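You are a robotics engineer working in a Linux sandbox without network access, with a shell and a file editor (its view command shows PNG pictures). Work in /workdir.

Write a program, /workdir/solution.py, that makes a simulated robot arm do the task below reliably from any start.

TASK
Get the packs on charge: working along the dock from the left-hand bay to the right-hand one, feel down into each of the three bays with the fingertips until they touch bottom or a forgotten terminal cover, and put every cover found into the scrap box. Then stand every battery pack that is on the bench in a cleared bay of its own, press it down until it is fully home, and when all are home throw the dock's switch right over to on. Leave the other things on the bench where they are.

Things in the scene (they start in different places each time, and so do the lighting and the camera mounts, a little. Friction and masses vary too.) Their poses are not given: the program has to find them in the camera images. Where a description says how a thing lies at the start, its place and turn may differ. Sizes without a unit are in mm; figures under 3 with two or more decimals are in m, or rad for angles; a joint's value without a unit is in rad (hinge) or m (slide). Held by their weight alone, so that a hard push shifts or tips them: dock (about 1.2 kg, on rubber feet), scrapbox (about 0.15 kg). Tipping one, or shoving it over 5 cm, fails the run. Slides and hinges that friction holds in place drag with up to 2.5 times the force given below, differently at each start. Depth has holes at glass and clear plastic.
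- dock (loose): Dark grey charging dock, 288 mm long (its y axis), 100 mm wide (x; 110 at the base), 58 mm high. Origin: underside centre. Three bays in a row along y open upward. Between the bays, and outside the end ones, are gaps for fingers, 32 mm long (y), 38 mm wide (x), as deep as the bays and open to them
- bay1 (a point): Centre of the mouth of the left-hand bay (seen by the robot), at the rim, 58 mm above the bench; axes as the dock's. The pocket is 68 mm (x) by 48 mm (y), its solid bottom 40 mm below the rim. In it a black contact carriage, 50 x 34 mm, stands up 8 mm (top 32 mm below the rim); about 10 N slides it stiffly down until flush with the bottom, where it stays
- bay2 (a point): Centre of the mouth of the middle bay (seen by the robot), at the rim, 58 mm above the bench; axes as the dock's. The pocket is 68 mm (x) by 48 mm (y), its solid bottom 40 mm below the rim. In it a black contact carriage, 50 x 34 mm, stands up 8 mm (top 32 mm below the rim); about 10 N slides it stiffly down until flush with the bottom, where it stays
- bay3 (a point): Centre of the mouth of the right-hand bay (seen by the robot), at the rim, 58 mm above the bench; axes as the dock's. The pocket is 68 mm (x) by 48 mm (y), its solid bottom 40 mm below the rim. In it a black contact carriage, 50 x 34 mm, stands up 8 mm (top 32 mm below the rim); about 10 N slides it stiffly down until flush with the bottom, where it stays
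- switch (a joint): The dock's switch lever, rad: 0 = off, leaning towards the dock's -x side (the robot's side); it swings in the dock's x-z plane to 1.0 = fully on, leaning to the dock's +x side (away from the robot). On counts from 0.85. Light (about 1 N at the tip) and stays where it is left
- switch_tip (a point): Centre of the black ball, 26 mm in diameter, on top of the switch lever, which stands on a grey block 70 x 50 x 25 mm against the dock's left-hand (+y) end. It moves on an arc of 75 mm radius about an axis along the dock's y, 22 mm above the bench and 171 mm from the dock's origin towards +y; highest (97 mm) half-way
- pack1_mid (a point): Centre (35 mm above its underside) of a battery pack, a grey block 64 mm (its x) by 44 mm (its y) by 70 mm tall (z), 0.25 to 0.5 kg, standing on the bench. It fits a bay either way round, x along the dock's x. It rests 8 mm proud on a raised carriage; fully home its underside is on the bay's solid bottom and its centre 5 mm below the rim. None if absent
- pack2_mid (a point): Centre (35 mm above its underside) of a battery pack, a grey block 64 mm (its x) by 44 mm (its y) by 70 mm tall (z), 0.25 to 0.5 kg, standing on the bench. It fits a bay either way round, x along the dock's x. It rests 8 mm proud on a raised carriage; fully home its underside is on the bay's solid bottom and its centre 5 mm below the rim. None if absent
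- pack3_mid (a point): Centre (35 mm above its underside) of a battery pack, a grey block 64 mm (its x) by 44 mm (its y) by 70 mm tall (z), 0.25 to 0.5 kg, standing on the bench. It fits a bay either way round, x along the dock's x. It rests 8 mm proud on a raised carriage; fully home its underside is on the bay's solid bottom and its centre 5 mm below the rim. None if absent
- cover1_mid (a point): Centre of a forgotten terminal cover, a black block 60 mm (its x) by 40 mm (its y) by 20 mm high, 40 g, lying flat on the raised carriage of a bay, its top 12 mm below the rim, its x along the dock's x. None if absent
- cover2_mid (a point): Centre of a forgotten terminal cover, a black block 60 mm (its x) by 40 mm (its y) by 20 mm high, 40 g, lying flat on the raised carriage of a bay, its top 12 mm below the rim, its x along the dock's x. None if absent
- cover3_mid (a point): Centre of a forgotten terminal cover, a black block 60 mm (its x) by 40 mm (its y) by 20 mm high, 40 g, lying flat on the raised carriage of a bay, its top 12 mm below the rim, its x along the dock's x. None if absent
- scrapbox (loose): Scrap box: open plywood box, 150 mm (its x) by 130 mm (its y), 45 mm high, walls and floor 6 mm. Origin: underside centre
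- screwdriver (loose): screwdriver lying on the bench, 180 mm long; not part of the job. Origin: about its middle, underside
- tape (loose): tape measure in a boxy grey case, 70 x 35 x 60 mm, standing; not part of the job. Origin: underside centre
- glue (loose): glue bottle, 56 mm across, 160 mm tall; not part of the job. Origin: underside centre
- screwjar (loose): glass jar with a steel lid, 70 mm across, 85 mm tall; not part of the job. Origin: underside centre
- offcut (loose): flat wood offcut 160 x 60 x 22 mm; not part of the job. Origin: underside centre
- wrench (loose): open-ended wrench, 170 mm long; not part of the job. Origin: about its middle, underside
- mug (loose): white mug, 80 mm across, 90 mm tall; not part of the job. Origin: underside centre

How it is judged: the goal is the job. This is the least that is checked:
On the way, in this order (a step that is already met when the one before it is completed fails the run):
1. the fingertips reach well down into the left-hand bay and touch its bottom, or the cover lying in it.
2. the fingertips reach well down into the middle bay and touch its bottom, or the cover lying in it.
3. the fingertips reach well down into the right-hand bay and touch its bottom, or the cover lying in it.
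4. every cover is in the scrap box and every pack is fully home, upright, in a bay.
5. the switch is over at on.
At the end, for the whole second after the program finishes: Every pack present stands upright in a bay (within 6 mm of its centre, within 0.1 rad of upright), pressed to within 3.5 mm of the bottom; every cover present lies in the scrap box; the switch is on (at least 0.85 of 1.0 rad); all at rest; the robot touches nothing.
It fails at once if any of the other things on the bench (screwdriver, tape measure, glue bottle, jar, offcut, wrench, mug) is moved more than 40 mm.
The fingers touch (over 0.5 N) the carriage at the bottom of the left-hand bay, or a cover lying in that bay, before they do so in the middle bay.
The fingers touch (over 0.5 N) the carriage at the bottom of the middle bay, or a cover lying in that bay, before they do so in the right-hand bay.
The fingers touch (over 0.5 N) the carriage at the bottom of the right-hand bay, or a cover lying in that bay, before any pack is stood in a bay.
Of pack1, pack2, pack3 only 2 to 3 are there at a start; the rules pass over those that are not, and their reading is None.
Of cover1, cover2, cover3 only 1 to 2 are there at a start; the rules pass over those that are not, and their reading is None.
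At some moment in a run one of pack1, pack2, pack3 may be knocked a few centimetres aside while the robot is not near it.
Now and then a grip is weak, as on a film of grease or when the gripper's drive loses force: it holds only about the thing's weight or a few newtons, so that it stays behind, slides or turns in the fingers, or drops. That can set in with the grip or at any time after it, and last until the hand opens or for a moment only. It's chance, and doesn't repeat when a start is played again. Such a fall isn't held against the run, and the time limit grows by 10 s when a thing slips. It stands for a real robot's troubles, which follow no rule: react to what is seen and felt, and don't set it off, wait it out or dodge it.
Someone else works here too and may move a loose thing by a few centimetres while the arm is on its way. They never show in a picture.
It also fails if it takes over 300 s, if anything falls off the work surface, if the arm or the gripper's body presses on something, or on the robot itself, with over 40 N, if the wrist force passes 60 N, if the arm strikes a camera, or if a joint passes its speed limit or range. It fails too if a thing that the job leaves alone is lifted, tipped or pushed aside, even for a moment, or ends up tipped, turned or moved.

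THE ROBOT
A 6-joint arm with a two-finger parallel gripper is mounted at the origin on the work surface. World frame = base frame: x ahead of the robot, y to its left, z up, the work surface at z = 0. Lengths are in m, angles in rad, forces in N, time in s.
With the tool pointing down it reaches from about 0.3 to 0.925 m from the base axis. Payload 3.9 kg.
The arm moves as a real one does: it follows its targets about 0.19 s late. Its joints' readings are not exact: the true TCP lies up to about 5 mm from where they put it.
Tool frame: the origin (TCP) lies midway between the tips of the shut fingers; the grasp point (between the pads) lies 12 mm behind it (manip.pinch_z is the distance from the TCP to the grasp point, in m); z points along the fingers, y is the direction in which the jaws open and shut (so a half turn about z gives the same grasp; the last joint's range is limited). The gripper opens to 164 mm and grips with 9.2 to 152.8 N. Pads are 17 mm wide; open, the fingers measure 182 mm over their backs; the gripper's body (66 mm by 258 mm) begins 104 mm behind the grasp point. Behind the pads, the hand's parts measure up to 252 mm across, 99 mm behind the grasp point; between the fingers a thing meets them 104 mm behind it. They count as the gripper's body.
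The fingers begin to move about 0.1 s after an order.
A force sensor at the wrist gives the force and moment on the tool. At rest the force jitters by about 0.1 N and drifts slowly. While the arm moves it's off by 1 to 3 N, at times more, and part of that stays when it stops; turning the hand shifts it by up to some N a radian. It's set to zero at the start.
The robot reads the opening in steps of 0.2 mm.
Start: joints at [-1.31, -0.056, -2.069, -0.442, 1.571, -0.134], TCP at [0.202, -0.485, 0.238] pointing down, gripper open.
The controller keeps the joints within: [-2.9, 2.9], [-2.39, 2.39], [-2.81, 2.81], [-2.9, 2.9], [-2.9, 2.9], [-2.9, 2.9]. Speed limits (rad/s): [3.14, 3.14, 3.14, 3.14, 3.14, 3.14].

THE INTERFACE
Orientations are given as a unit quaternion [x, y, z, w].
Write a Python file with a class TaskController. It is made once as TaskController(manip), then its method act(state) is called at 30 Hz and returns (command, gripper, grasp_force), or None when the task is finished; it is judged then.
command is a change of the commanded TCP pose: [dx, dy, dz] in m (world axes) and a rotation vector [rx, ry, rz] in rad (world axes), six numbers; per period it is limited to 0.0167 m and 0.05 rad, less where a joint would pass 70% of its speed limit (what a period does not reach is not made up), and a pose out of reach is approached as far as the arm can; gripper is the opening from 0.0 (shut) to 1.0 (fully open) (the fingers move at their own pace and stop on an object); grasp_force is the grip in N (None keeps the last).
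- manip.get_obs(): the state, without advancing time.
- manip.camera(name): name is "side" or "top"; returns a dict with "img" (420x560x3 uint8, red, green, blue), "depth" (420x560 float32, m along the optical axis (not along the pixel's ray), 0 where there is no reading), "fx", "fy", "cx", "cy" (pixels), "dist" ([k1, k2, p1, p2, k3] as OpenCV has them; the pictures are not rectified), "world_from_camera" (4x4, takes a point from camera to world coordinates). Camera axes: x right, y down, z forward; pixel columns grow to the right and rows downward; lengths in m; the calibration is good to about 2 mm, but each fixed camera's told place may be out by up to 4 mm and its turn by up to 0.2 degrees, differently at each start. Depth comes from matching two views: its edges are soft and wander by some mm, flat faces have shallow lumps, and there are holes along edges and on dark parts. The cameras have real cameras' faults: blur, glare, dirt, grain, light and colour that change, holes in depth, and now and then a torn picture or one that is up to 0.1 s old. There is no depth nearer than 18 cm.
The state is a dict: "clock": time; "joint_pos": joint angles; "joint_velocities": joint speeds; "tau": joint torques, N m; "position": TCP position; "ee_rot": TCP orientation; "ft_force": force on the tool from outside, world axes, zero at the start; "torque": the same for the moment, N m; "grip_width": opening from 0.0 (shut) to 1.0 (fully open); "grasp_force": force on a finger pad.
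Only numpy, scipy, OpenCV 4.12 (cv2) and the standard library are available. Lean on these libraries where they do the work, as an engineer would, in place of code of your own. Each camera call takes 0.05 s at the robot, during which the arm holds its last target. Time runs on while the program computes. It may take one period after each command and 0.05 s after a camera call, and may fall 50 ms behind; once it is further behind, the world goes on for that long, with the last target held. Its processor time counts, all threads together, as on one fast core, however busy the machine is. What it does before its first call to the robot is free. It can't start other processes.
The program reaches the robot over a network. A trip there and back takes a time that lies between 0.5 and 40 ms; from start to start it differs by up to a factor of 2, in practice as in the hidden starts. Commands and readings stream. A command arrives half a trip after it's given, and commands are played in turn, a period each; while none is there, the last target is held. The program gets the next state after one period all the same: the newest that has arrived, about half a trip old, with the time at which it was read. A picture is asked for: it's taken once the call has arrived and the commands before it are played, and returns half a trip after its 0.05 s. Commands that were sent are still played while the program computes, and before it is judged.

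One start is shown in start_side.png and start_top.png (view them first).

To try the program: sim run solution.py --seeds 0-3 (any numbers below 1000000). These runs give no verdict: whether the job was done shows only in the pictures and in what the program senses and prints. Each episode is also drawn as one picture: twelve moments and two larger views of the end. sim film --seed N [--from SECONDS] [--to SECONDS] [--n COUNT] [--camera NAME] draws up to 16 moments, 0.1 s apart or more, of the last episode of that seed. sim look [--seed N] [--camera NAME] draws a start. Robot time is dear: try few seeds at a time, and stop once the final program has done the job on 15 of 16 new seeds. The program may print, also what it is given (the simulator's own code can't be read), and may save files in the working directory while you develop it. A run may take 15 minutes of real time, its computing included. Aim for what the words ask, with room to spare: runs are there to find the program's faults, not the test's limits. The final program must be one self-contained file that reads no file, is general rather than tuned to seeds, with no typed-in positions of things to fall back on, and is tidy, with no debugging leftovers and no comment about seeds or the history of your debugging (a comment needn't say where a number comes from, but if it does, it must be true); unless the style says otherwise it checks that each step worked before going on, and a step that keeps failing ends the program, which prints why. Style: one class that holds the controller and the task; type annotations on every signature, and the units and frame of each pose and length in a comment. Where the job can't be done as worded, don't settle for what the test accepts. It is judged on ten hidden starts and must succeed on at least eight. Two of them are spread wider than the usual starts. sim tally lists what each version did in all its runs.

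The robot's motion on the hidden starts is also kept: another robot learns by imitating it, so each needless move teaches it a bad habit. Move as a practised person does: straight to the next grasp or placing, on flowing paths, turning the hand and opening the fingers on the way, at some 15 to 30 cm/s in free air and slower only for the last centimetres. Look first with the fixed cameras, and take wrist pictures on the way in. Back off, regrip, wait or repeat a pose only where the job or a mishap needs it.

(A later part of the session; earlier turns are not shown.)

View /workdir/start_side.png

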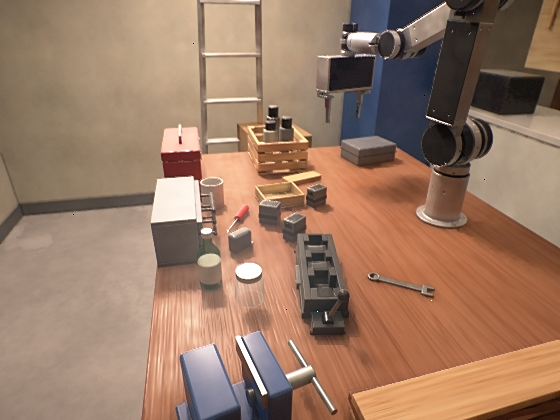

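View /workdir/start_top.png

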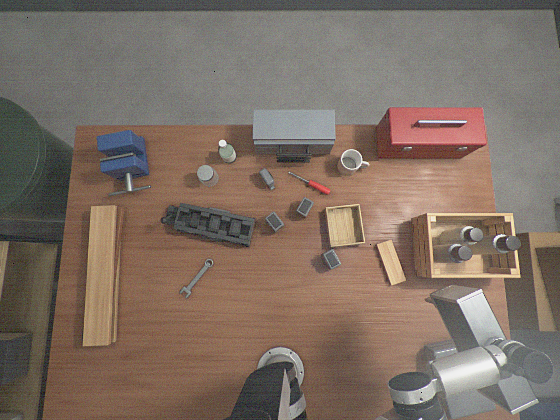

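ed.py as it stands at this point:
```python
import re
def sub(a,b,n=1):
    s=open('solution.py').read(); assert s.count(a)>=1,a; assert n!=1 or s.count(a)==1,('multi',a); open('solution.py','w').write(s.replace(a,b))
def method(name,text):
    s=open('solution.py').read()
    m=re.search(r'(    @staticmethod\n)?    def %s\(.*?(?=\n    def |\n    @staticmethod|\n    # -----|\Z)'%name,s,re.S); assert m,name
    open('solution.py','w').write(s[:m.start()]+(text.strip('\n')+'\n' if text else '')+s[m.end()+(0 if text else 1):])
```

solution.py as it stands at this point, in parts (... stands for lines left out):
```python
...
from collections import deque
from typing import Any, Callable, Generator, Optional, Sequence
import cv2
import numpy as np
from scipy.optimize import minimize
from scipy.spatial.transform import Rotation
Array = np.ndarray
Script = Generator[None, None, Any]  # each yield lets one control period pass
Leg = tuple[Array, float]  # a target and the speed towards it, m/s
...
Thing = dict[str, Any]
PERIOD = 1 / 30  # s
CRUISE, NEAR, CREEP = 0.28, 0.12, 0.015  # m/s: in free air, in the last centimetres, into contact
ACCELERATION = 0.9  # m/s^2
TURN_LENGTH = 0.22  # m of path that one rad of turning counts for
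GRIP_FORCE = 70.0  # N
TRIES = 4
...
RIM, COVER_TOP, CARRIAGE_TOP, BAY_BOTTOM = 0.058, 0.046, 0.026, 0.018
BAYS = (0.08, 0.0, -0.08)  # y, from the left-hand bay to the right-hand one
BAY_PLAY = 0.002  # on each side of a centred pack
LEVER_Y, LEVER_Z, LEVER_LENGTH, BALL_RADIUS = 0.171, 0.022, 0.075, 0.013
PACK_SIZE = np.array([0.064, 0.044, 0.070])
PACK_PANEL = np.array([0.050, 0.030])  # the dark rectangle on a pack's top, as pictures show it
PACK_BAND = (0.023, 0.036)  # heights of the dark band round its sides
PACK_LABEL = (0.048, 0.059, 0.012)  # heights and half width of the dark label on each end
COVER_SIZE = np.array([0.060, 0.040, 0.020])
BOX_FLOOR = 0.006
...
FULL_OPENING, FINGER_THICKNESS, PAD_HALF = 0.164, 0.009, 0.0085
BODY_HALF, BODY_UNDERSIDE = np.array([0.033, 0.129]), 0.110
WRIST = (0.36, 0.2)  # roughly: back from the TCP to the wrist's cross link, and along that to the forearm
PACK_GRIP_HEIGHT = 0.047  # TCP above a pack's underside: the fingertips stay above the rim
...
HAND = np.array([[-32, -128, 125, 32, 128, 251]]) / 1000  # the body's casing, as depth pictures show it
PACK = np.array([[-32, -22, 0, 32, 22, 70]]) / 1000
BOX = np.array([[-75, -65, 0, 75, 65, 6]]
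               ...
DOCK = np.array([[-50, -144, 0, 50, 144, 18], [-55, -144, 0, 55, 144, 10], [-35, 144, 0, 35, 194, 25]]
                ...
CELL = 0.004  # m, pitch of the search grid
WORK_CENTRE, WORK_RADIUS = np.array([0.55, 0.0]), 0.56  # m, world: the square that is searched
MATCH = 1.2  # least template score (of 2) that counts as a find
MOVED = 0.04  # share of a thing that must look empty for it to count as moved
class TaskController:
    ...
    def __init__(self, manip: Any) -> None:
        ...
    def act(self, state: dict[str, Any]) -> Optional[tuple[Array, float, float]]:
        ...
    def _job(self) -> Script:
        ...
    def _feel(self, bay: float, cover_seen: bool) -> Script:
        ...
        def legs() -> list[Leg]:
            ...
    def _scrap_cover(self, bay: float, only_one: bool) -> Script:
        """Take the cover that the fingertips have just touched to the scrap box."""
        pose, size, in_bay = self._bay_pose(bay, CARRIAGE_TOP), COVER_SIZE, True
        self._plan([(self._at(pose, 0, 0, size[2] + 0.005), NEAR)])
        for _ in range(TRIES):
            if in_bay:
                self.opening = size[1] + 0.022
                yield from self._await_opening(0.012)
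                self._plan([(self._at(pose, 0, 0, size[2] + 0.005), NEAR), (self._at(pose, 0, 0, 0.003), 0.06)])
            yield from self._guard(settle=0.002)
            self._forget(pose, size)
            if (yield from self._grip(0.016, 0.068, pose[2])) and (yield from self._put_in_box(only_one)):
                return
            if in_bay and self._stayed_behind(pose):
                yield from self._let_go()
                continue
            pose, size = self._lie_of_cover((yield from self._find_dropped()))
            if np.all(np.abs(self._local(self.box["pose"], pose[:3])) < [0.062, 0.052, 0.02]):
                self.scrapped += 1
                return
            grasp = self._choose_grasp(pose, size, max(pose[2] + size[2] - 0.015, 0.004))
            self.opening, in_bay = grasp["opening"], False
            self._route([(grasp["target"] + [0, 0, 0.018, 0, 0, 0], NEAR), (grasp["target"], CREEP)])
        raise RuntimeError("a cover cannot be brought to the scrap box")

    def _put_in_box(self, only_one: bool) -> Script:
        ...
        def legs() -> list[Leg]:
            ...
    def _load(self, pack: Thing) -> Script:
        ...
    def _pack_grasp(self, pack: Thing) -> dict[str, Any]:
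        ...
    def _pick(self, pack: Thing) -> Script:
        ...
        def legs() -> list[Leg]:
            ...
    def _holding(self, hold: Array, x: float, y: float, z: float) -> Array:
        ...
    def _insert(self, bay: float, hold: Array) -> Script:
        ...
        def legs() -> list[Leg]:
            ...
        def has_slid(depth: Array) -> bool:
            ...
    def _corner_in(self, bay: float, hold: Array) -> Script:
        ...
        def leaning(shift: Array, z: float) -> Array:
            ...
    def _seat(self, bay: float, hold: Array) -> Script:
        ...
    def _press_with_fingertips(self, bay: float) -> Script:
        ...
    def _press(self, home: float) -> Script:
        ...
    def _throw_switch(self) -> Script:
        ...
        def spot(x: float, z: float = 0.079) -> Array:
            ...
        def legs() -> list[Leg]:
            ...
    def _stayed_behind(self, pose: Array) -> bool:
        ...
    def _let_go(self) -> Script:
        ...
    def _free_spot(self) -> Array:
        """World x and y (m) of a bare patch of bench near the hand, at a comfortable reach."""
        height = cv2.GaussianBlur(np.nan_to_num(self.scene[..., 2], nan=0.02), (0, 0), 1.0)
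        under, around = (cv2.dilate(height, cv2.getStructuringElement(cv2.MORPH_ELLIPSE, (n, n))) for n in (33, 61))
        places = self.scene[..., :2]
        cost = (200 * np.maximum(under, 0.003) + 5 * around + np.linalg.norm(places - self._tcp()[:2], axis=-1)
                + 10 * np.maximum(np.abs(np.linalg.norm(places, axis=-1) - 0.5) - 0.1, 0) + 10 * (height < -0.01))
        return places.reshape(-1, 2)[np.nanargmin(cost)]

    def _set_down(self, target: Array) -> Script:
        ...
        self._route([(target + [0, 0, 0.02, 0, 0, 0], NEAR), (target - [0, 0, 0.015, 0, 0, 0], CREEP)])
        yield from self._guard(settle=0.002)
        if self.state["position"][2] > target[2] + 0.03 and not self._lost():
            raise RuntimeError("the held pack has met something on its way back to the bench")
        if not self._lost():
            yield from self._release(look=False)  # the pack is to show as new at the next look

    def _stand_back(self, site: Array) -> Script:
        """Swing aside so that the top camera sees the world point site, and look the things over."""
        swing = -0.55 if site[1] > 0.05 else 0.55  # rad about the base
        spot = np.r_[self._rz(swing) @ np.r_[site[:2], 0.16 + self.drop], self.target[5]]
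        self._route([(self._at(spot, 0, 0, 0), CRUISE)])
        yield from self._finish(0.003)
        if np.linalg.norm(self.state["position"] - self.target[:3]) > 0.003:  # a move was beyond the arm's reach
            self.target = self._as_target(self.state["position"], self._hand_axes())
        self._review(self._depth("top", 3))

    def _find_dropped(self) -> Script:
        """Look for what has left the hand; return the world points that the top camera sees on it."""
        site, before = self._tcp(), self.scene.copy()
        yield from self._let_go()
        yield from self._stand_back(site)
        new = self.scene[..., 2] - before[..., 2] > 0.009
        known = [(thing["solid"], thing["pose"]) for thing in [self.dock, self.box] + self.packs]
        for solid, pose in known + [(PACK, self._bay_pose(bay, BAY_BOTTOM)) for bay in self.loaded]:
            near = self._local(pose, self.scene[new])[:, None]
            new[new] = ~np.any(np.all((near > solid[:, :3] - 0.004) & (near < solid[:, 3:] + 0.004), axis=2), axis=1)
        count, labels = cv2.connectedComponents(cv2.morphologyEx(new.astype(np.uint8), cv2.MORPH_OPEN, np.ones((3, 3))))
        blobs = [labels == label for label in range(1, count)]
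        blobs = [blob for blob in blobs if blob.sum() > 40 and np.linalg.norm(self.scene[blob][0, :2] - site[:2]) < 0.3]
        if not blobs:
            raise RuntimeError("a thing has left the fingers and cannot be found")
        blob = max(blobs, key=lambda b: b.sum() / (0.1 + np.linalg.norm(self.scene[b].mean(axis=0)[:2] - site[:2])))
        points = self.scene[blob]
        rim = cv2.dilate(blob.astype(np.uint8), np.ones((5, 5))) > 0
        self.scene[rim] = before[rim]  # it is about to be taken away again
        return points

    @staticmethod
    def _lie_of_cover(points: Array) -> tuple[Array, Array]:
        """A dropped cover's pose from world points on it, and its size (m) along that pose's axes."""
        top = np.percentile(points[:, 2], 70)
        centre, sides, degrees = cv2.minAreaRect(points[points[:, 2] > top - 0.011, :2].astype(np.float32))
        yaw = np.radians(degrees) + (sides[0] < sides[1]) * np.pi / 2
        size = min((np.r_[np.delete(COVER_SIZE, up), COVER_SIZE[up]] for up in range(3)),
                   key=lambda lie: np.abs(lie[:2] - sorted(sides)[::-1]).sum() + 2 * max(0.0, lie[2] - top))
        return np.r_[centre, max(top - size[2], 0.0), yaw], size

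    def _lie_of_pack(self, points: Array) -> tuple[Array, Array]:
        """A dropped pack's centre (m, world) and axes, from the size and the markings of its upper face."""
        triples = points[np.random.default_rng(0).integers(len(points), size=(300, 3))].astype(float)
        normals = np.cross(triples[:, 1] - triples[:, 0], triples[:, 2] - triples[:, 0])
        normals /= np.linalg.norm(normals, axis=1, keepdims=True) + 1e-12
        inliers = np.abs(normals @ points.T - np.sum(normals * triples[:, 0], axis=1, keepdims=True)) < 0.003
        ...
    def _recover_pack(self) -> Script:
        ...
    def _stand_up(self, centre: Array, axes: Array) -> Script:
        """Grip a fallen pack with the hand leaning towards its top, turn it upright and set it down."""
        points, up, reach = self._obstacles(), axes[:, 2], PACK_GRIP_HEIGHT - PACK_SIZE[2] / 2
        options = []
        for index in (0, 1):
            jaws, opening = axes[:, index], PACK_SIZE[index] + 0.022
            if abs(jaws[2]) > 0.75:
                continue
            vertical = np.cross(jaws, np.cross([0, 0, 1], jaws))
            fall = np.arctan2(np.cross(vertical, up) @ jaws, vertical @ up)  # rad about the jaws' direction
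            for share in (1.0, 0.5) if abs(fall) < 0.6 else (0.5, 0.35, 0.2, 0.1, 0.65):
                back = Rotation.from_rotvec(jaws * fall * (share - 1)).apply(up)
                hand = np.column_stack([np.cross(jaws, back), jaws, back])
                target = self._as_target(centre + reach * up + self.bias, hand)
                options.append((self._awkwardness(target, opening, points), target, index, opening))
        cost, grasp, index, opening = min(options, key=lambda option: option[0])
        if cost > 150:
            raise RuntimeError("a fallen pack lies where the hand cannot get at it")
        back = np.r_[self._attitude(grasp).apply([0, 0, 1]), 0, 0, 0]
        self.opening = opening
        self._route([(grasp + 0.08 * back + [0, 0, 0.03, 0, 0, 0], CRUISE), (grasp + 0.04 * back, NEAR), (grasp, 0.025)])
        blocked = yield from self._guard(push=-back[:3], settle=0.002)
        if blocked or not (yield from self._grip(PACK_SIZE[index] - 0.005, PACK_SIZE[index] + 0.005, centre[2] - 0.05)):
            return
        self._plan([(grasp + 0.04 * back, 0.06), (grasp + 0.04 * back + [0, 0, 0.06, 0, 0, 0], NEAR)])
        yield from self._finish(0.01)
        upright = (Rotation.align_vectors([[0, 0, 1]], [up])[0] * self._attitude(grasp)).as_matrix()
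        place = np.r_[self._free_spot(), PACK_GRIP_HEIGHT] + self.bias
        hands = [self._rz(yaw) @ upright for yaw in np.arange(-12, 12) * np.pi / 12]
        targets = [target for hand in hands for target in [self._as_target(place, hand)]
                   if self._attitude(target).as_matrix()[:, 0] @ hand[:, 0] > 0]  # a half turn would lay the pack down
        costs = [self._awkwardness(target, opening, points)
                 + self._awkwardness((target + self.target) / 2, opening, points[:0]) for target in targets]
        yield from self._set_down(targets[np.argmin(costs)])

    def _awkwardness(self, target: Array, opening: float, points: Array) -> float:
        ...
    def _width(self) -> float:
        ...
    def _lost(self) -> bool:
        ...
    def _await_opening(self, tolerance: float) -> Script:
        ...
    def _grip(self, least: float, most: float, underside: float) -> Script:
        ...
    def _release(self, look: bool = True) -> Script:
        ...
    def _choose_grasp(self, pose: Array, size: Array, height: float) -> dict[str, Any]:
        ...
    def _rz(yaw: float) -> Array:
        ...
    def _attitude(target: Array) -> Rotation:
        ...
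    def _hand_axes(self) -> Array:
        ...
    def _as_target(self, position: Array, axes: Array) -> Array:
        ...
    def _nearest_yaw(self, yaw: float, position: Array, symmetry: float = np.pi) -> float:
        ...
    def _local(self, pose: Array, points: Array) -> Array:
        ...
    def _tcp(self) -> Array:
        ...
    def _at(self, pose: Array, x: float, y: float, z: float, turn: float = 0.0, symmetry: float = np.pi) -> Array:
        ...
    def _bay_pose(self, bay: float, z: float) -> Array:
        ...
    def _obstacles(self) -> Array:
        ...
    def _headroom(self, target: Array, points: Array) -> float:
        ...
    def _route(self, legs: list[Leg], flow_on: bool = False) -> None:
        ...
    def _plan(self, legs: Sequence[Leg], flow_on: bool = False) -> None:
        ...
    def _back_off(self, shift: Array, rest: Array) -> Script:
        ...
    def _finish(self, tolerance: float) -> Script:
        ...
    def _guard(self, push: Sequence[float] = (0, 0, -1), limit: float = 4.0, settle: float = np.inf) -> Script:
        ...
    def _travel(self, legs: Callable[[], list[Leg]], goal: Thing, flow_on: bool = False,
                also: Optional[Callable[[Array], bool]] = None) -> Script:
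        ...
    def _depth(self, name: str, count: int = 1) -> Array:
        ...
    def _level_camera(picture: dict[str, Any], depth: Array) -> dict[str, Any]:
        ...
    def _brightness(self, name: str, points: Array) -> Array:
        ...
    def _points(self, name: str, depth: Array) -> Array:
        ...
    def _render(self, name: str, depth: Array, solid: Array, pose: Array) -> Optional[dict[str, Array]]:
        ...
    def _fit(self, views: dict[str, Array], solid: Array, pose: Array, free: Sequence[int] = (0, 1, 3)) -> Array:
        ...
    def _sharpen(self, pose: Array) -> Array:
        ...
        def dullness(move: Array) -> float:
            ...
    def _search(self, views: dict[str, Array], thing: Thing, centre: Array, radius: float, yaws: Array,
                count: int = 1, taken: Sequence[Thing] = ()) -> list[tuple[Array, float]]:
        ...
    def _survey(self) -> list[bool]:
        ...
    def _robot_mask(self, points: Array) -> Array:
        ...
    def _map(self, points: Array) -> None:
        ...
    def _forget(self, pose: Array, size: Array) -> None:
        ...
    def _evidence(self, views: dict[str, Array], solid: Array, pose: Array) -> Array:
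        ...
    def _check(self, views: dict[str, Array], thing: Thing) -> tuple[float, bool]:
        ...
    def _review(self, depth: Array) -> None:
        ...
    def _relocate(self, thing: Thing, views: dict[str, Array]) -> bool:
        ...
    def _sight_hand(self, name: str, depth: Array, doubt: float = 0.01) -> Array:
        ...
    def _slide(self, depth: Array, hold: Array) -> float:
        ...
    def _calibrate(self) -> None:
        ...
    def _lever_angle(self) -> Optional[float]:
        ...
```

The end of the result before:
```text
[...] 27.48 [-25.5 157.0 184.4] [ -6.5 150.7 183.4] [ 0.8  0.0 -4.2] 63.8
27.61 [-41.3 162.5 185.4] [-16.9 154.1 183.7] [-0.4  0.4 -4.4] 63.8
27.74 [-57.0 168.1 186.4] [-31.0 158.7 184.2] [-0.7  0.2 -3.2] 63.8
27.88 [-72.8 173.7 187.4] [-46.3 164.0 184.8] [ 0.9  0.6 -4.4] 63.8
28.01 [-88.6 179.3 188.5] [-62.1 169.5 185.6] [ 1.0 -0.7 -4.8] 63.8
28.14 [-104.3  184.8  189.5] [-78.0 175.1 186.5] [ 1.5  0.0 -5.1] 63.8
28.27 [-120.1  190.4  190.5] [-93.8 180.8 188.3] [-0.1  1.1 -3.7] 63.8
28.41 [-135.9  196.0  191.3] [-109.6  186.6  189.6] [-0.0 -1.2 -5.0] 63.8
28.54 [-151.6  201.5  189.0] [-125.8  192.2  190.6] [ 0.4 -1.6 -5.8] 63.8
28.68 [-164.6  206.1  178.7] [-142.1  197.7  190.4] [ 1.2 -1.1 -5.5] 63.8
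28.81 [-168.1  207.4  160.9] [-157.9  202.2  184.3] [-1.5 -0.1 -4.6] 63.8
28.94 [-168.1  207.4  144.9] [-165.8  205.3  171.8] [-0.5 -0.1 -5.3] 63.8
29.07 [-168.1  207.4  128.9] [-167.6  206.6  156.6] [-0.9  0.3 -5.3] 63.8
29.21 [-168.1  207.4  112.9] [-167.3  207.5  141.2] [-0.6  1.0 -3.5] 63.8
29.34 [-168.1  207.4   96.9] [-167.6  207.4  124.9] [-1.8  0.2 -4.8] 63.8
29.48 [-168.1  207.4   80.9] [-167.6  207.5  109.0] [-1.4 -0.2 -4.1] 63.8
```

```bash
cd /workdir; cat > e9.py <<'E'
from ed import *
sub("(0.5, 0.35, 0.2, 0.1, 0.65)","(0.5, 0.4, 0.3, 0.6)")
sub("10 * np.maximum(np.abs(np.linalg.norm(places, axis=-1) - 0.5) - 0.1, 0)","10 * np.maximum(np.abs(places - WORK_CENTRE) - [0.15, 0.3], 0).sum(axis=-1)")
sub('''    def _stand_back(self, site: Array) -> Script:
        """Swing aside so that the top camera sees the world point site, and look the things over."""
        swing = -0.55 if site[1] > 0.05 else 0.55  # rad about the base
        spot = np.r_[self._rz(swing) @ np.r_[site[:2], 0.16 + self.drop], self.target[5]]
''','''    def _stand_back(self, site: Array, aside: float = 0.33) -> Script:
        """Move until the top camera sees the hand aside m from the world point site, and look things over."""
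        eye = self.cameras["top"]["origin"]
        y = site[1] + (-aside if site[1] > eye[1] + 0.05 else aside)  # m, world, where the hand is to hide the bench
        y = eye[1] + (y - eye[1]) * (1 - 0.42 / eye[2])  # the top of the hand will be about 0.42 m high
        spot = np.array([np.clip(site[0], 0.42, 0.6), y, 0.16 + self.drop, self.target[5]])
''')
method('_find_dropped','''
    def _find_dropped(self) -> Script:
        """Look for what has left the hand; return the world points that the top camera sees on it."""
        site, before = self._tcp(), self.scene.copy()
        yield from self._let_go()
        for aside in (0.33, 0.6):
            yield from self._stand_back(site, aside)
            blob = self._newcomer(before, site)
            if blob is not None:
                points = self.scene[blob]
                edged = cv2.dilate(blob.astype(np.uint8), np.ones((5, 5))) > 0
                self.scene[edged] = before[edged]  # it is about to be taken away again
                return points
        raise RuntimeError("a thing has left the fingers and cannot be found")

    def _newcomer(self, before: Array, site: Array) -> Optional[Array]:
        """The pixels of an unknown thing near the world point site that the scene before did not have."""
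        new = self.scene[..., 2] - before[..., 2] > 0.009
        known = [(thing["solid"], thing["pose"]) for thing in [self.dock, self.box] + self.packs]
        for solid, pose in known + [(PACK, self._bay_pose(bay, BAY_BOTTOM)) for bay in self.loaded]:
            near = self._local(pose, self.scene[new])[:, None]
            new[new] = ~np.any(np.all((near > solid[:, :3] - 0.004) & (near < solid[:, 3:] + 0.004), axis=2), axis=1)
        new = cv2.morphologyEx(new.astype(np.uint8), cv2.MORPH_OPEN, np.ones((3, 3)))
        count, labels = cv2.connectedComponents(new)
        best, best_score = None, 0.0
        for blob in (labels == label for label in range(1, count)):
            distance = np.linalg.norm(self.scene[blob].mean(axis=0)[:2] - site[:2])
            score = blob.sum() / (0.1 + distance)
            if blob.sum() > 40 and distance < 0.3 and score > best_score:
                best, best_score = blob, score
        return best
''')
E
python e9.py; sed -n 1,600p solution.py
```

```bash
cd /workdir; (cat solution.py dev_tail.py; echo 'SALT=0;PR=(.02,.25);CR=(-1,-.5)'; cat inject.py) > inj.py; sim run inj.py --seeds 23-24 | grep -v 'drawn\|stand_back\|find_dr'; sed -n '600,$p' solution.py
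```

```text
"""Clear a charging dock of terminal covers, load it with battery packs and switch it on.

Units are m, rad, N and s throughout.
  pose:   [x, y, z, yaw] of a thing's underside centre, in the world frame as the cameras see it.
  target: [x, y, z, rx, ry, yaw] of the TCP, in the base frame as the arm reads it. The tool points
          down, is turned by yaw about z and is then leant by the world rotation vector [rx, ry, 0].
  solid:  rows [x0, y0, z0, x1, y1, z1] of blocks, in the thing's own frame.
"""
from collections import deque
from typing import Any, Callable, Generator, Optional, Sequence

import cv2
import numpy as np
from scipy.optimize import minimize
from scipy.spatial.transform import Rotation

Array = np.ndarray
Script = Generator[None, None, Any]  # each yield lets one control period pass
Leg = tuple[Array, float]  # a target and the speed towards it, m/s
# "solid", "pose", the "level" of its top (m above the bench, give or take "band"), and the "slack" (m) of a refit
Thing = dict[str, Any]

PERIOD = 1 / 30  # s
CRUISE, NEAR, CREEP = 0.28, 0.12, 0.015  # m/s: in free air, in the last centimetres, into contact
ACCELERATION = 0.9  # m/s^2
TURN_LENGTH = 0.22  # m of path that one rad of turning counts for
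GRIP_FORCE = 70.0  # N
TRIES = 4

# Heights above the bench and places in the dock's frame, m.
RIM, COVER_TOP, CARRIAGE_TOP, BAY_BOTTOM = 0.058, 0.046, 0.026, 0.018
BAYS = (0.08, 0.0, -0.08)  # y, from the left-hand bay to the right-hand one
BAY_PLAY = 0.002  # on each side of a centred pack
LEVER_Y, LEVER_Z, LEVER_LENGTH, BALL_RADIUS = 0.171, 0.022, 0.075, 0.013
PACK_SIZE = np.array([0.064, 0.044, 0.070])
PACK_PANEL = np.array([0.050, 0.030])  # the dark rectangle on a pack's top, as pictures show it
PACK_BAND = (0.023, 0.036)  # heights of the dark band round its sides
PACK_LABEL = (0.048, 0.059, 0.012)  # heights and half width of the dark label on each end
COVER_SIZE = np.array([0.060, 0.040, 0.020])
BOX_FLOOR = 0.006

# The hand, m, in a frame at the TCP with z up and y along the jaws' travel.
FULL_OPENING, FINGER_THICKNESS, PAD_HALF = 0.164, 0.009, 0.0085
BODY_HALF, BODY_UNDERSIDE = np.array([0.033, 0.129]), 0.110
WRIST = (0.36, 0.2)  # roughly: back from the TCP to the wrist's cross link, and along that to the forearm
PACK_GRIP_HEIGHT = 0.047  # TCP above a pack's underside: the fingertips stay above the rim

# Solids, written in mm.
HAND = np.array([[-32, -128, 125, 32, 128, 251]]) / 1000  # the body's casing, as depth pictures show it
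PACK = np.array([[-32, -22, 0, 32, 22, 70]]) / 1000
BOX = np.array([[-75, -65, 0, 75, 65, 6]]
               + [[x, -65, 0, x + 6, 65, 45] for x in (-75, 69)]
               + [[-75, y, 0, 75, y + 6, 45] for y in (-65, 59)]) / 1000
DOCK = np.array([[-50, -144, 0, 50, 144, 18], [-55, -144, 0, 55, 144, 10], [-35, 144, 0, 35, 194, 25]]
                + [[x, -144, 0, x + 16, 144, 58] for x in (-50, 34)]
                + [[-50, y, 0, 50, y + 8, 58] for y in (-144, 136)]
                + [[x, y, 0, x + 15, y + 32, 58] for x in (-34, 19) for y in (-136, -56, 24, 104)]) / 1000

CELL = 0.004  # m, pitch of the search grid
WORK_CENTRE, WORK_RADIUS = np.array([0.55, 0.0]), 0.56  # m, world: the square that is searched
MATCH = 1.2  # least template score (of 2) that counts as a find
MOVED = 0.04  # share of a thing that must look empty for it to count as moved


class TaskController:
    """Runs the job as a generator: it queues smooth paths, and act() plays one step of them a period."""

    def __init__(self, manip: Any) -> None:
        self.manip = manip
        self.script = self._job()
        self.state: dict[str, Any] = {}
        self.forces: deque[Array] = deque(maxlen=14)  # recent wrist forces, N, world axes
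        self.deaf_until = 0.0  # s; the force is not recorded while the hand comes off a contact
        self.contact = np.zeros(3)  # the TCP at the last contact, m, world
        self.target: Optional[Array] = None  # as last commanded
        self.step = np.zeros(6)  # the target's last change
        self.path: deque[Array] = deque()
        self.opening = FULL_OPENING  # m
        self.next_opening: Optional[float] = None  # m, ordered once the TCP has risen to free_height
        self.free_height = 0.0  # m, base frame
        self.held: Optional[float] = None  # width of the thing in the fingers, m
        self.drop = 0.0  # how far that thing hangs below the TCP, m
        self.cameras: dict[str, dict[str, Any]] = {}
        self.scene = np.empty(0)  # world point of each top-camera pixel without the robot, m; NaN if unknown
        self.bias = np.zeros(3)  # arm's reading less the cameras' view of the TCP at the dock, m
        self.sightings: list[Array] = []  # that bias in x and y as the top and the side camera measured it, m
        self.dock: Thing = {}
        self.box: Thing = {}
        self.packs: list[Thing] = []  # those on the bench
        self.loaded: list[float] = []  # dock-frame y of the bays that hold a pack, m
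        self.scrapped = 0

    def act(self, state: dict[str, Any]) -> Optional[tuple[Array, float, float]]:
        self.state = state
        if state["clock"] >= self.deaf_until:
            self.forces.append(np.asarray(state["ft_force"]))
        if self.target is None:
            self.target = self._as_target(state["position"], self._hand_axes())
        try:
            next(self.script)
        except StopIteration:
            return None
        except RuntimeError as error:
            print(f"Giving up: {error}")
            return None
        if self.next_opening is not None and state["position"][2] >= self.free_height:
            self.opening, self.next_opening = self.next_opening, None
        self.step = self.path[0] - self.target if self.path else np.zeros(6)
        excess = max(np.linalg.norm(self.step[:3]) / 0.016, np.linalg.norm(self.step[3:]) / 0.048)
        if excess > 1:  # the controller would cut the step short and not make it up
            self.step /= excess
        elif self.path:
            self.path.popleft()
        before, self.target = self.target, self.target + self.step
        turn = (self._attitude(self.target) * self._attitude(before).inv()).as_rotvec()
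        return np.r_[self.step[:3], turn], self.opening / FULL_OPENING, GRIP_FORCE

    # ------------------------------------------------------------------ the job

    def _job(self) -> Script:
        covers_seen = self._survey()
        for bay, seen in zip(BAYS, covers_seen):
            if (yield from self._feel(bay, seen)):
                yield from self._scrap_cover(bay, sum(covers_seen) == 1)
        while self.packs:
            yield from self._load(min(self.packs, key=lambda pack: self._pack_grasp(pack)["cost"]))
        yield from self._throw_switch()
        print("Done: covers scrapped, packs home, switch on.")

    def _feel(self, bay: float, cover_seen: bool) -> Script:
        """Touch down in the bay at dock-frame y = bay; return whether a cover lies in it."""
        def legs() -> list[Leg]:
            margin = 0.001 if self.sightings else 0.007  # m; the first touch calibrates the height
            self.next_opening = 0.0
            return [(self._at(self.dock["pose"], 0, bay, (COVER_TOP if cover_seen else CARRIAGE_TOP) + margin), NEAR),
                    (self._at(self.dock["pose"], 0, bay, BAY_BOTTOM - 0.01), 0.02)]

        for attempt in range(TRIES):
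            yield from self._travel(legs, self.dock)
            touched = yield from self._guard()
            x, y, height = self._local(self.dock["pose"], self.contact)
            cover = height > (COVER_TOP + CARRIAGE_TOP) / 2
            believable = cover == cover_seen or attempt > 0  # a surprise is felt for twice
            if touched and believable and height < COVER_TOP + 0.009 and np.hypot(x, y - bay) < 0.01:
                if not self.sightings:
                    self.bias[2] = height - (COVER_TOP if cover else CARRIAGE_TOP)
                self._calibrate()
                return cover
            yield from self._stand_back(self.dock["pose"])
        raise RuntimeError("the fingertips do not get down into a bay")

    def _scrap_cover(self, bay: float, only_one: bool) -> Script:
        """Take the cover that the fingertips have just touched to the scrap box."""
        pose, size, in_bay = self._bay_pose(bay, CARRIAGE_TOP), COVER_SIZE, True
        self._plan([(self._at(pose, 0, 0, size[2] + 0.005), NEAR)])
        for _ in range(TRIES):
            if in_bay:
                self.opening = size[1] + 0.022
                yield from self._await_opening(0.012)
                self._plan([(self._at(pose, 0, 0, size[2] + 0.005), NEAR), (self._at(pose, 0, 0, 0.003), 0.06)])
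            yield from self._guard(settle=0.002)
            self._forget(pose, size)
            if (yield from self._grip(0.016, 0.068, pose[2])) and (yield from self._put_in_box(only_one)):
                return
            if in_bay and self._stayed_behind(pose):
                yield from self._let_go()
                continue
            pose, size = self._lie_of_cover((yield from self._find_dropped()))
            if np.all(np.abs(self._local(self.box["pose"], pose[:3])) < [0.062, 0.052, 0.02]):
                self.scrapped += 1
                return
            grasp = self._choose_grasp(pose, size, max(pose[2] + size[2] - 0.015, 0.004))
            self.opening, in_bay = grasp["opening"], False
            self._route([(grasp["target"] + [0, 0, 0.018, 0, 0, 0], NEAR), (grasp["target"], CREEP)])
        raise RuntimeError("a cover cannot be brought to the scrap box")

    def _put_in_box(self, only_one: bool) -> Script:
        """Lay the held cover in the scrap box; return False if it is lost on the way."""
        x = 0.0 if only_one else (0.031, -0.031)[self.scrapped % 2]  # m, box frame: two lie side by side

        def legs() -> list[Leg]:
            low = BOX_FLOOR + self.drop + 0.006
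            spots = [self._at(self.box["pose"], x, -0.4 * x, low), self._at(self.box["pose"], 0.8 * x, 0, low, np.pi / 2)]
            for spot in spots:  # tall neighbours may keep the hand up, and the less so if it is turned
                spot[2] = max(spot[2], self._headroom(spot, self._obstacles()))
            return [(spots[1] if spots[1][2] < spots[0][2] - 0.04 else spots[0], NEAR)]

        for _ in range(TRIES):
            yield from self._travel(legs, self.box)
            blocked = yield from self._guard(settle=0.004)
            if self._lost():
                return False
            if not blocked or self.contact[2] - self.drop < 0.035:  # not on the box's rim
                yield from self._release()
                self.scrapped += 1
                return True
            yield from self._stand_back(self.box["pose"])
        raise RuntimeError("the held cover does not go down into the scrap box")

    def _load(self, pack: Thing) -> Script:
        """Stand the pack in a free bay and press it home."""
        free = [bay for bay in BAYS if bay not in self.loaded]
        bay = free[-len(self.packs)]  # far bays first, so that no pack is carried over another
        for _ in range(TRIES + 2):
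            x, y, z = self._local(self.dock["pose"], pack["pose"][:3])
            fallen_in = [other for other in free if np.hypot(x, y - other) < 0.008 and z < RIM - 0.02]
            hold = None if fallen_in else (yield from self._pick(pack))
            self.packs = [other for other in self.packs if other is not pack]
            self._forget(pack["pose"], PACK_SIZE)
            if fallen_in:
                if (yield from self._press_with_fingertips(fallen_in[0])):
                    self.loaded.append(fallen_in[0])
                    return
            elif hold is not None and (yield from self._insert(bay, hold)):
                if (yield from self._seat(bay, hold)):
                    self.loaded.append(bay)
                    return
            elif self.held and not self._lost():  # it will not go in as it is held
                yield from self._set_down(self._at(np.r_[self._free_spot(), 0, self.target[5]], 0, 0, -hold[2]))
            if self._stayed_behind(pack["pose"]):
                yield from self._let_go()
            else:
                pack["pose"] = yield from self._recover_pack()
            self.packs.append(pack)
        raise RuntimeError("a pack cannot be brought home in a bay")

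    def _pack_grasp(self, pack: Thing) -> dict[str, Any]:
        """The best grasp on a standing pack, with a cost that also favours the packs near the dock."""
        grasp = self._choose_grasp(pack["pose"], PACK_SIZE, pack["pose"][2] + PACK_GRIP_HEIGHT)
        grasp["cost"] += np.linalg.norm(pack["pose"][:2] - self.target[:2])
        return grasp

    def _pick(self, pack: Thing) -> Script:
        """Grip a standing pack. Return its pose in the hand's frame, or None if that fails."""
        grasp: dict[str, Any] = {}

        def legs() -> list[Leg]:
            grasp.update(self._pack_grasp(pack))
            self.next_opening = grasp["opening"]
            above, past = (grasp["target"] + [0, 0, z, 0, 0, 0] for z in (0.027, 0.015))  # either side of its top
            sure = pack["in_sight"] and grasp["room"] > 0.014
            return [(above, CRUISE), (past, NEAR if sure else CREEP), (grasp["target"], NEAR)]

        yield from self._travel(legs, pack)
        if (yield from self._guard(settle=0.003)):
            return None
        self.opening = 0.0
        yield
        depth = self._depth("top")
        hand = self._sight_hand("top", depth)
        hand[:2] += np.mean(self.sightings, axis=0)[0] - self.bias[:2]  # this camera's own error, as at the dock
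        self._review(depth)
        if not (yield from self._grip(grasp["width"] - 0.004, grasp["width"] + 0.004, pack["pose"][2])):
            return None
        along = self._local(hand, pack["pose"][:3])[0]  # the jaws centre it the other way
        return np.array([along, 0.0, -self.drop, grasp["turn"]])

    def _holding(self, hold: Array, x: float, y: float, z: float) -> Array:
        """The target that puts the held pack's underside centre at dock-frame (x, y, z)."""
        target = self._at(self.dock["pose"], x, y, z, hold[3])
        target[:3] -= self._rz(target[5]) @ hold[:3]
        return target

    def _insert(self, bay: float, hold: Array) -> Script:
        """Carry the held pack to the bay and bring its underside in past the rim; return whether it is."""
        def legs() -> list[Leg]:
            return [(self._holding(hold, 0, bay, RIM + 0.005), NEAR), (self._holding(hold, 0, bay, RIM - 0.005), 0.014)]

        def has_slid(depth: Array) -> bool:
            slide = self._slide(depth, hold)
            hold[2], self.drop = hold[2] - slide, self.drop + slide
            return slide > 0

        yield from self._travel(legs, self.dock, flow_on=True, also=has_slid)
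        blocked = yield from self._guard()
        if blocked and not self._lost() and self.contact[2] + hold[2] < RIM + 0.025:
< truncated lines 277-360 >
...float, z: float = 0.079) -> Array:
            return self._at(self.dock["pose"], x, LEVER_Y, z, symmetry=np.pi / 2)

        def legs() -> list[Leg]:
            self.next_opening = 0.0
            return [(spot(-throw - gap - 0.017), 0.18), (spot(-throw - gap + 0.02), 0.07), (spot(-gap), NEAR)]

        for _ in range(TRIES):
            yield from self._travel(legs, self.dock, flow_on=True)
            forward = self._rz(self.dock["pose"][3])[:, 0]
            if not (yield from self._guard(push=forward, limit=12.0)):
                self._plan([(spot(throw - gap - 0.003), NEAR), (spot(throw - gap + 0.007), CREEP)])
                yield from self._guard(push=forward, limit=5.0, settle=0.002)
            x = self._local(self.dock["pose"], self._tcp())[0]
            self._plan([(spot(x - 0.012, 0.089), NEAR), (spot(x - 0.02, 0.15), CRUISE)])
            yield from self._finish(0.005)
            angle = self._lever_angle()
            if angle is None:
                angle = 0.5 + np.arcsin(np.clip((x + gap) / LEVER_LENGTH, -1, 1))
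            if angle > 0.88:
                return
            self._review(self._depth("top"))
        raise RuntimeError("the switch does not go over")

    # ------------------------------------------------------------------ mishaps

    def _stayed_behind(self, pose: Array) -> bool:
        """Whether the fingers have slid off the thing at the pose as they rose."""
        return self._lost() and np.linalg.norm(self._tcp() - [0, 0, self.drop] - pose[:3]) < 0.035

    def _let_go(self) -> Script:
        """Stop, and open the fingers clear of whatever they held or met."""
        self.path.clear()
        self.opening = self.held + 0.024 if self._lost() else max(self.opening, self._width() + 0.008)
        self.held, self.drop, self.next_opening = None, 0.0, None
        yield from self._await_opening(0.006)

    def _free_spot(self) -> Array:
        """World x and y (m) of a bare patch of bench near the hand, at a comfortable reach."""
        height = cv2.GaussianBlur(np.nan_to_num(self.scene[..., 2], nan=0.02), (0, 0), 1.0)
        under, around = (cv2.dilate(height, cv2.getStructuringElement(cv2.MORPH_ELLIPSE, (n, n))) for n in (33, 61))
        places = self.scene[..., :2]
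        cost = (200 * np.maximum(under, 0.003) + 5 * around + np.linalg.norm(places - self._tcp()[:2], axis=-1)
                + 10 * np.maximum(np.abs(places - WORK_CENTRE) - [0.15, 0.3], 0).sum(axis=-1) + 10 * (height < -0.01))
        return places.reshape(-1, 2)[np.nanargmin(cost)]

    def _set_down(self, target: Array) -> Script:
        """Stand the held pack on the bench, which it should reach at about the target, and let go."""
        self._route([(target + [0, 0, 0.02, 0, 0, 0], NEAR), (target - [0, 0, 0.015, 0, 0, 0], CREEP)])
        yield from self._guard(settle=0.002)
        if self.state["position"][2] > target[2] + 0.03 and not self._lost():
            raise RuntimeError("the held pack has met something on its way back to the bench")
        if not self._lost():
            yield from self._release(look=False)  # the pack is to show as new at the next look

    def _stand_back(self, site: Array, aside: float = 0.33) -> Script:
        """Move until the top camera sees the hand aside m from the world point site, and look things over."""
        eye = self.cameras["top"]["origin"]
        y = site[1] + (-aside if site[1] > eye[1] + 0.05 else aside)  # m, world, where the hand is to hide the bench
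        y = eye[1] + (y - eye[1]) * (1 - 0.42 / eye[2])  # the top of the hand will be about 0.42 m high
        spot = np.array([np.clip(site[0], 0.42, 0.6), y, 0.16 + self.drop, self.target[5]])
        self._route([(self._at(spot, 0, 0, 0), CRUISE)])
        yield from self._finish(0.003)
        if np.linalg.norm(self.state["position"] - self.target[:3]) > 0.003:  # a move was beyond the arm's reach
            self.target = self._as_target(self.state["position"], self._hand_axes())
        self._review(self._depth("top", 3))

    def _find_dropped(self) -> Script:
        """Look for what has left the hand; return the world points that the top camera sees on it."""
        site, before = self._tcp(), self.scene.copy()
        yield from self._let_go()
        for aside in (0.33, 0.6):
            yield from self._stand_back(site, aside)
            blob = self._newcomer(before, site)
            if blob is not None:
                points = self.scene[blob]
                edged = cv2.dilate(blob.astype(np.uint8), np.ones((5, 5))) > 0
                self.scene[edged] = before[edged]  # it is about to be taken away again
                return points
        raise RuntimeError("a thing has left the fingers and cannot be found")

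    def _newcomer(self, before: Array, site: Array) -> Optional[Array]:
        """The pixels of an unknown thing near the world point site that the scene before did not have."""
        new = self.scene[..., 2] - before[..., 2] > 0.009
        known = [(thing["solid"], thing["pose"]) for thing in [self.dock, self.box] + self.packs]
        for solid, pose in known + [(PACK, self._bay_pose(bay, BAY_BOTTOM)) for bay in self.loaded]:
            near = self._local(pose, self.scene[new])[:, None]
            new[new] = ~np.any(np.all((near > solid[:, :3] - 0.004) & (near < solid[:, 3:] + 0.004), axis=2), axis=1)
        new = cv2.morphologyEx(new.astype(np.uint8), cv2.MORPH_OPEN, np.ones((3, 3)))
        count, labels = cv2.connectedComponents(new)
        best, best_score = None, 0.0
        for blob in (labels == label for label in range(1, count)):
            distance = np.linalg.norm(self.scene[blob].mean(axis=0)[:2] - site[:2])
            score = blob.sum() / (0.1 + distance)
            if blob.sum() > 40 and distance < 0.3 and score > best_score:
                best, best_score = blob, score
        return best

    @staticmethod
    def _lie_of_cover(points: Array) -> tuple[Array, Array]:
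        """A dropped cover's pose from world points on it, and its size (m) along that pose's axes."""
        top = np.percentile(points[:, 2], 70)
        centre, sides, degrees = cv2.minAreaRect(points[points[:, 2] > top - 0.011, :2].astype(np.float32))
        yaw = np.radians(degrees) + (sides[0] < sides[1]) * np.pi / 2
        size = min((np.r_[np.delete(COVER_SIZE, up), COVER_SIZE[up]] for up in range(3)),
                   key=lambda lie: np.abs(lie[:2] - sorted(sides)[::-1]).sum() + 2 * max(0.0, lie[2] - top))
        return np.r_[centre, max(top - size[2], 0.0), yaw], size

    def _lie_of_pack(self, points: Array) -> tuple[Array, Array]:
        """A dropped pack's centre (m, world) and axes, from the size and the markings of its upper face."""
        triples = points[np.random.default_rng(0).integers(len(points), size=(300, 3))].astype(float)
        normals = np.cross(triples[:, 1] - triples[:, 0], triples[:, 2] - triples[:, 0])
        normals /= np.linalg.norm(normals, axis=1, keepdims=True) + 1e-12
        inliers = np.abs(normals @ points.T - np.sum(normals * triples[:, 0], axis=1, keepdims=True)) < 0.003
        face = points[inliers[np.argmax(inliers.sum(axis=1) * (np.abs(normals[:, 2]) > 0.6))]]
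        middle = face.mean(axis=0)
        normal = np.linalg.svd(face - middle, full_matrices=False)[2][2]
        frame = Rotation.align_vectors([normal * np.sign(normal[2])], [[0, 0, 1]])[0].as_matrix()
        flat = (points - middle) @ frame
        centre, sides, degrees = cv2.minAreaRect(flat[flat[:, 2] > -0.006, :2].astype(np.float32))
        middle, frame = middle + frame[:, :2] @ centre, frame @ self._rz(np.radians(degrees))
        grid = np.stack(np.meshgrid(*[np.linspace(-0.45, 0.45, 16) * side for side in sides]), axis=-1).reshape(-1, 2)
        spots = middle + grid @ frame[:, :2].T
        grey = self._brightness("top", spots)
        options = []
        for turn in Rotation.create_group("O").as_matrix():
            extent, axes = np.abs(turn) @ PACK_SIZE, frame @ turn
            centre = middle - frame[:, 2] * extent[2] / 2
            x, y, z = np.abs((spots - centre) @ axes + [0, 0, PACK_SIZE[2] / 2]).T
            if turn[2, 2] > 0.5:
                dark = (x < PACK_PANEL[0] / 2) & (y < PACK_PANEL[1] / 2)
            else:
                label = (z > PACK_LABEL[0]) & (z < PACK_LABEL[1]) & (y < PACK_LABEL[2])
                dark = (z > PACK_BAND[0]) & (z < PACK_BAND[1]) | label
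            likeness = -np.corrcoef(dark, grey)[0, 1] if 0 < dark.sum() < len(dark) else 0.0
            sunk = max(0.0, extent[2] / 2 - centre[2] - 0.002)  # m into the bench
            options.append((likeness - np.abs(extent[:2] - sides).sum() / 0.04 - sunk / 0.006, centre, axes))
        return max(options, key=lambda option: option[0])[1:]

    def _recover_pack(self) -> Script:
        """Find the pack that has left the hand and stand it up if need be; return its pose."""
        for _ in range(TRIES):
            centre, axes = self._lie_of_pack((yield from self._find_dropped()))
            if axes[2, 2] > np.cos(0.14):
                underside = centre[2] - PACK_SIZE[2] / 2
                pose = np.r_[centre[:2], underside * (underside > 0.004), np.arctan2(axes[1, 0], axes[0, 0])]
                return self._sharpen(self._fit({"top": self._depth("top")}, PACK, pose))
            if axes[2, 2] < -0.6:
                raise RuntimeError("a dropped pack has landed upside down")
            yield from self._stand_up(centre, axes)
        raise RuntimeError("a dropped pack cannot be stood up")

    def _stand_up(self, centre: Array, axes: Array) -> Script:
        """Grip a fallen pack with the hand leaning towards its top, turn it upright and set it down."""
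        points, up, reach = self._obstacles(), axes[:, 2], PACK_GRIP_HEIGHT - PACK_SIZE[2] / 2
        options = []
        for index in (0, 1):
            jaws, opening = axes[:, index], PACK_SIZE[index] + 0.022
            if abs(jaws[2]) > 0.75:
                continue
            vertical = np.cross(jaws, np.cross([0, 0, 1], jaws))
            fall = np.arctan2(np.cross(vertical, up) @ jaws, vertical @ up)  # rad about the jaws' direction
            for share in (1.0, 0.5) if abs(fall) < 0.6 else (0.5, 0.4, 0.3, 0.6):
                back = Rotation.from_rotvec(jaws * fall * (share - 1)).apply(up)
                hand = np.column_stack([np.cross(jaws, back), jaws, back])
                target = self._as_target(centre + reach * up + self.bias, hand)
                options.append((self._awkwardness(target, opening, points), target, index, opening))
        cost, grasp, index, opening = min(options, key=lambda option: option[0])
        if cost > 150:
            raise RuntimeError("a fallen pack lies where the hand cannot get at it")
        back = np.r_[self._attitude(grasp).apply([0, 0, 1]), 0, 0, 0]
        self.opening = opening
        self._route([(grasp + 0.08 * back + [0, 0, 0.03, 0, 0, 0], CRUISE), (grasp + 0.04 * back, NEAR), (grasp, 0.025)])
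        blocked = yield from self._guard(push=-back[:3], settle=0.002)
        if blocked or not (yield from self._grip(PACK_SIZE[index] - 0.005, PACK_SIZE[index] + 0.005, centre[2] - 0.05)):
            return
        self._plan([(grasp + 0.04 * back, 0.06), (grasp + 0.04 * back + [0, 0, 0.06, 0, 0, 0], NEAR)])
        yield from self._finish(0.01)
        upright = (Rotation.align_vectors([[0, 0, 1]], [up])[0] * self._attitude(grasp)).as_matrix()
        place = np.r_[self._free_spot(), PACK_GRIP_HEIGHT] + self.bias
        hands = [self._rz(yaw) @ upright for yaw in np.arange(-12, 12) * np.pi / 12]
        targets = [target for hand in hands for target in [self._as_target(place, hand)]
                   if self._attitude(target).as_matrix()[:, 0] @ hand[:, 0] > 0]  # a half turn would lay the pack down
        costs = [self._awkwardness(target, opening, points)
                 + self._awkwardness((target + self.target) / 2, opening, points[:0]) for target in targets]
        yield from self._set_down(targets[np.argmin(costs)])

    def _awkwardness(self, target: Array, opening: float, points: Array) -> float:
        """A cost for a leaning hand: world points inside it, a forearm too low, near or far, and much turning."""
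        attitude = self._attitude(target)
        x, y, z = attitude.inv().apply(points + self.bias - target[:3]).T
        body = (np.abs(x) < BODY_HALF[0] + 0.01) & (np.abs(y) < BODY_HALF[1] + 0.01) & (z > BODY_UNDERSIDE - 0.01)
        fingers = (np.abs(x) < PAD_HALF + 0.003) & (np.abs(np.abs(y) - (opening + FINGER_THICKNESS) / 2) < 0.007) & (z > 0)
        back = attitude.apply([0, 0, 1])
        wrist = target[:3] + WRIST[0] * back
        radius = np.linalg.norm(wrist[:2])
        pitch = np.arctan2(back[:2] @ wrist[:2] / radius, back[2])  # away from the base
        forearm = np.array([radius - WRIST[1] * np.cos(pitch), wrist[2] + WRIST[1] * np.sin(pitch)])  # its end: r, z
        beyond = np.abs(forearm - np.clip(forearm, [0.15, 0.2], [0.65, 1.0])).sum()
        return float(np.sum(body | fingers) + 5000 * beyond + 2 * np.linalg.norm(target[3:5])
                     + np.linalg.norm(target[3:] - self.target[3:]))

    # ------------------------------------------------------------------ fingers

    def _width(self) -> float:
        return self.state["grip_width"] * FULL_OPENING

    def _lost(self) -> bool:
        return self.held is not None and self._width() < self.held - 0.004

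    def _await_opening(self, tolerance: float) -> Script:
        """Wait until the fingers are within tolerance m of the ordered opening, 1.5 s at most."""
        for _ in range(45):
            if abs(self._width() - self.opening) < tolerance:
                return
            yield

    def _grip(self, least: float, most: float, underside: float) -> Script:
        """Shut the fingers on a thing that stands underside m high; return whether its width is in range."""
        self.opening, self.next_opening = 0.0, None
        widths: deque[float] = deque(maxlen=3)
        for _ in range(45):
            widths.append(self._width())
            still = len(widths) == 3 and np.ptp(widths) < 0.0005 and self.state["grasp_force"] > 0.5
            if still or self._width() < least:
                break
            yield
        if least < self._width() < most:
            self.held, self.drop = self._width(), self._tcp()[2] - underside
        return self.held is not None

    def _release(self, look: bool = True) -> Script:
        """Open the fingers off the held thing; with look, go over the bench while they move."""
        self.opening, self.held, self.drop = self.held + 0.012, None, 0.0
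        yield
        if look:
            self._review(self._depth("top"))
        yield from self._await_opening(0.007)

    def _choose_grasp(self, pose: Array, size: Array, height: float) -> dict[str, Any]:
        """How to grip a block of this size (m) from above, the TCP height m above the bench."""
```

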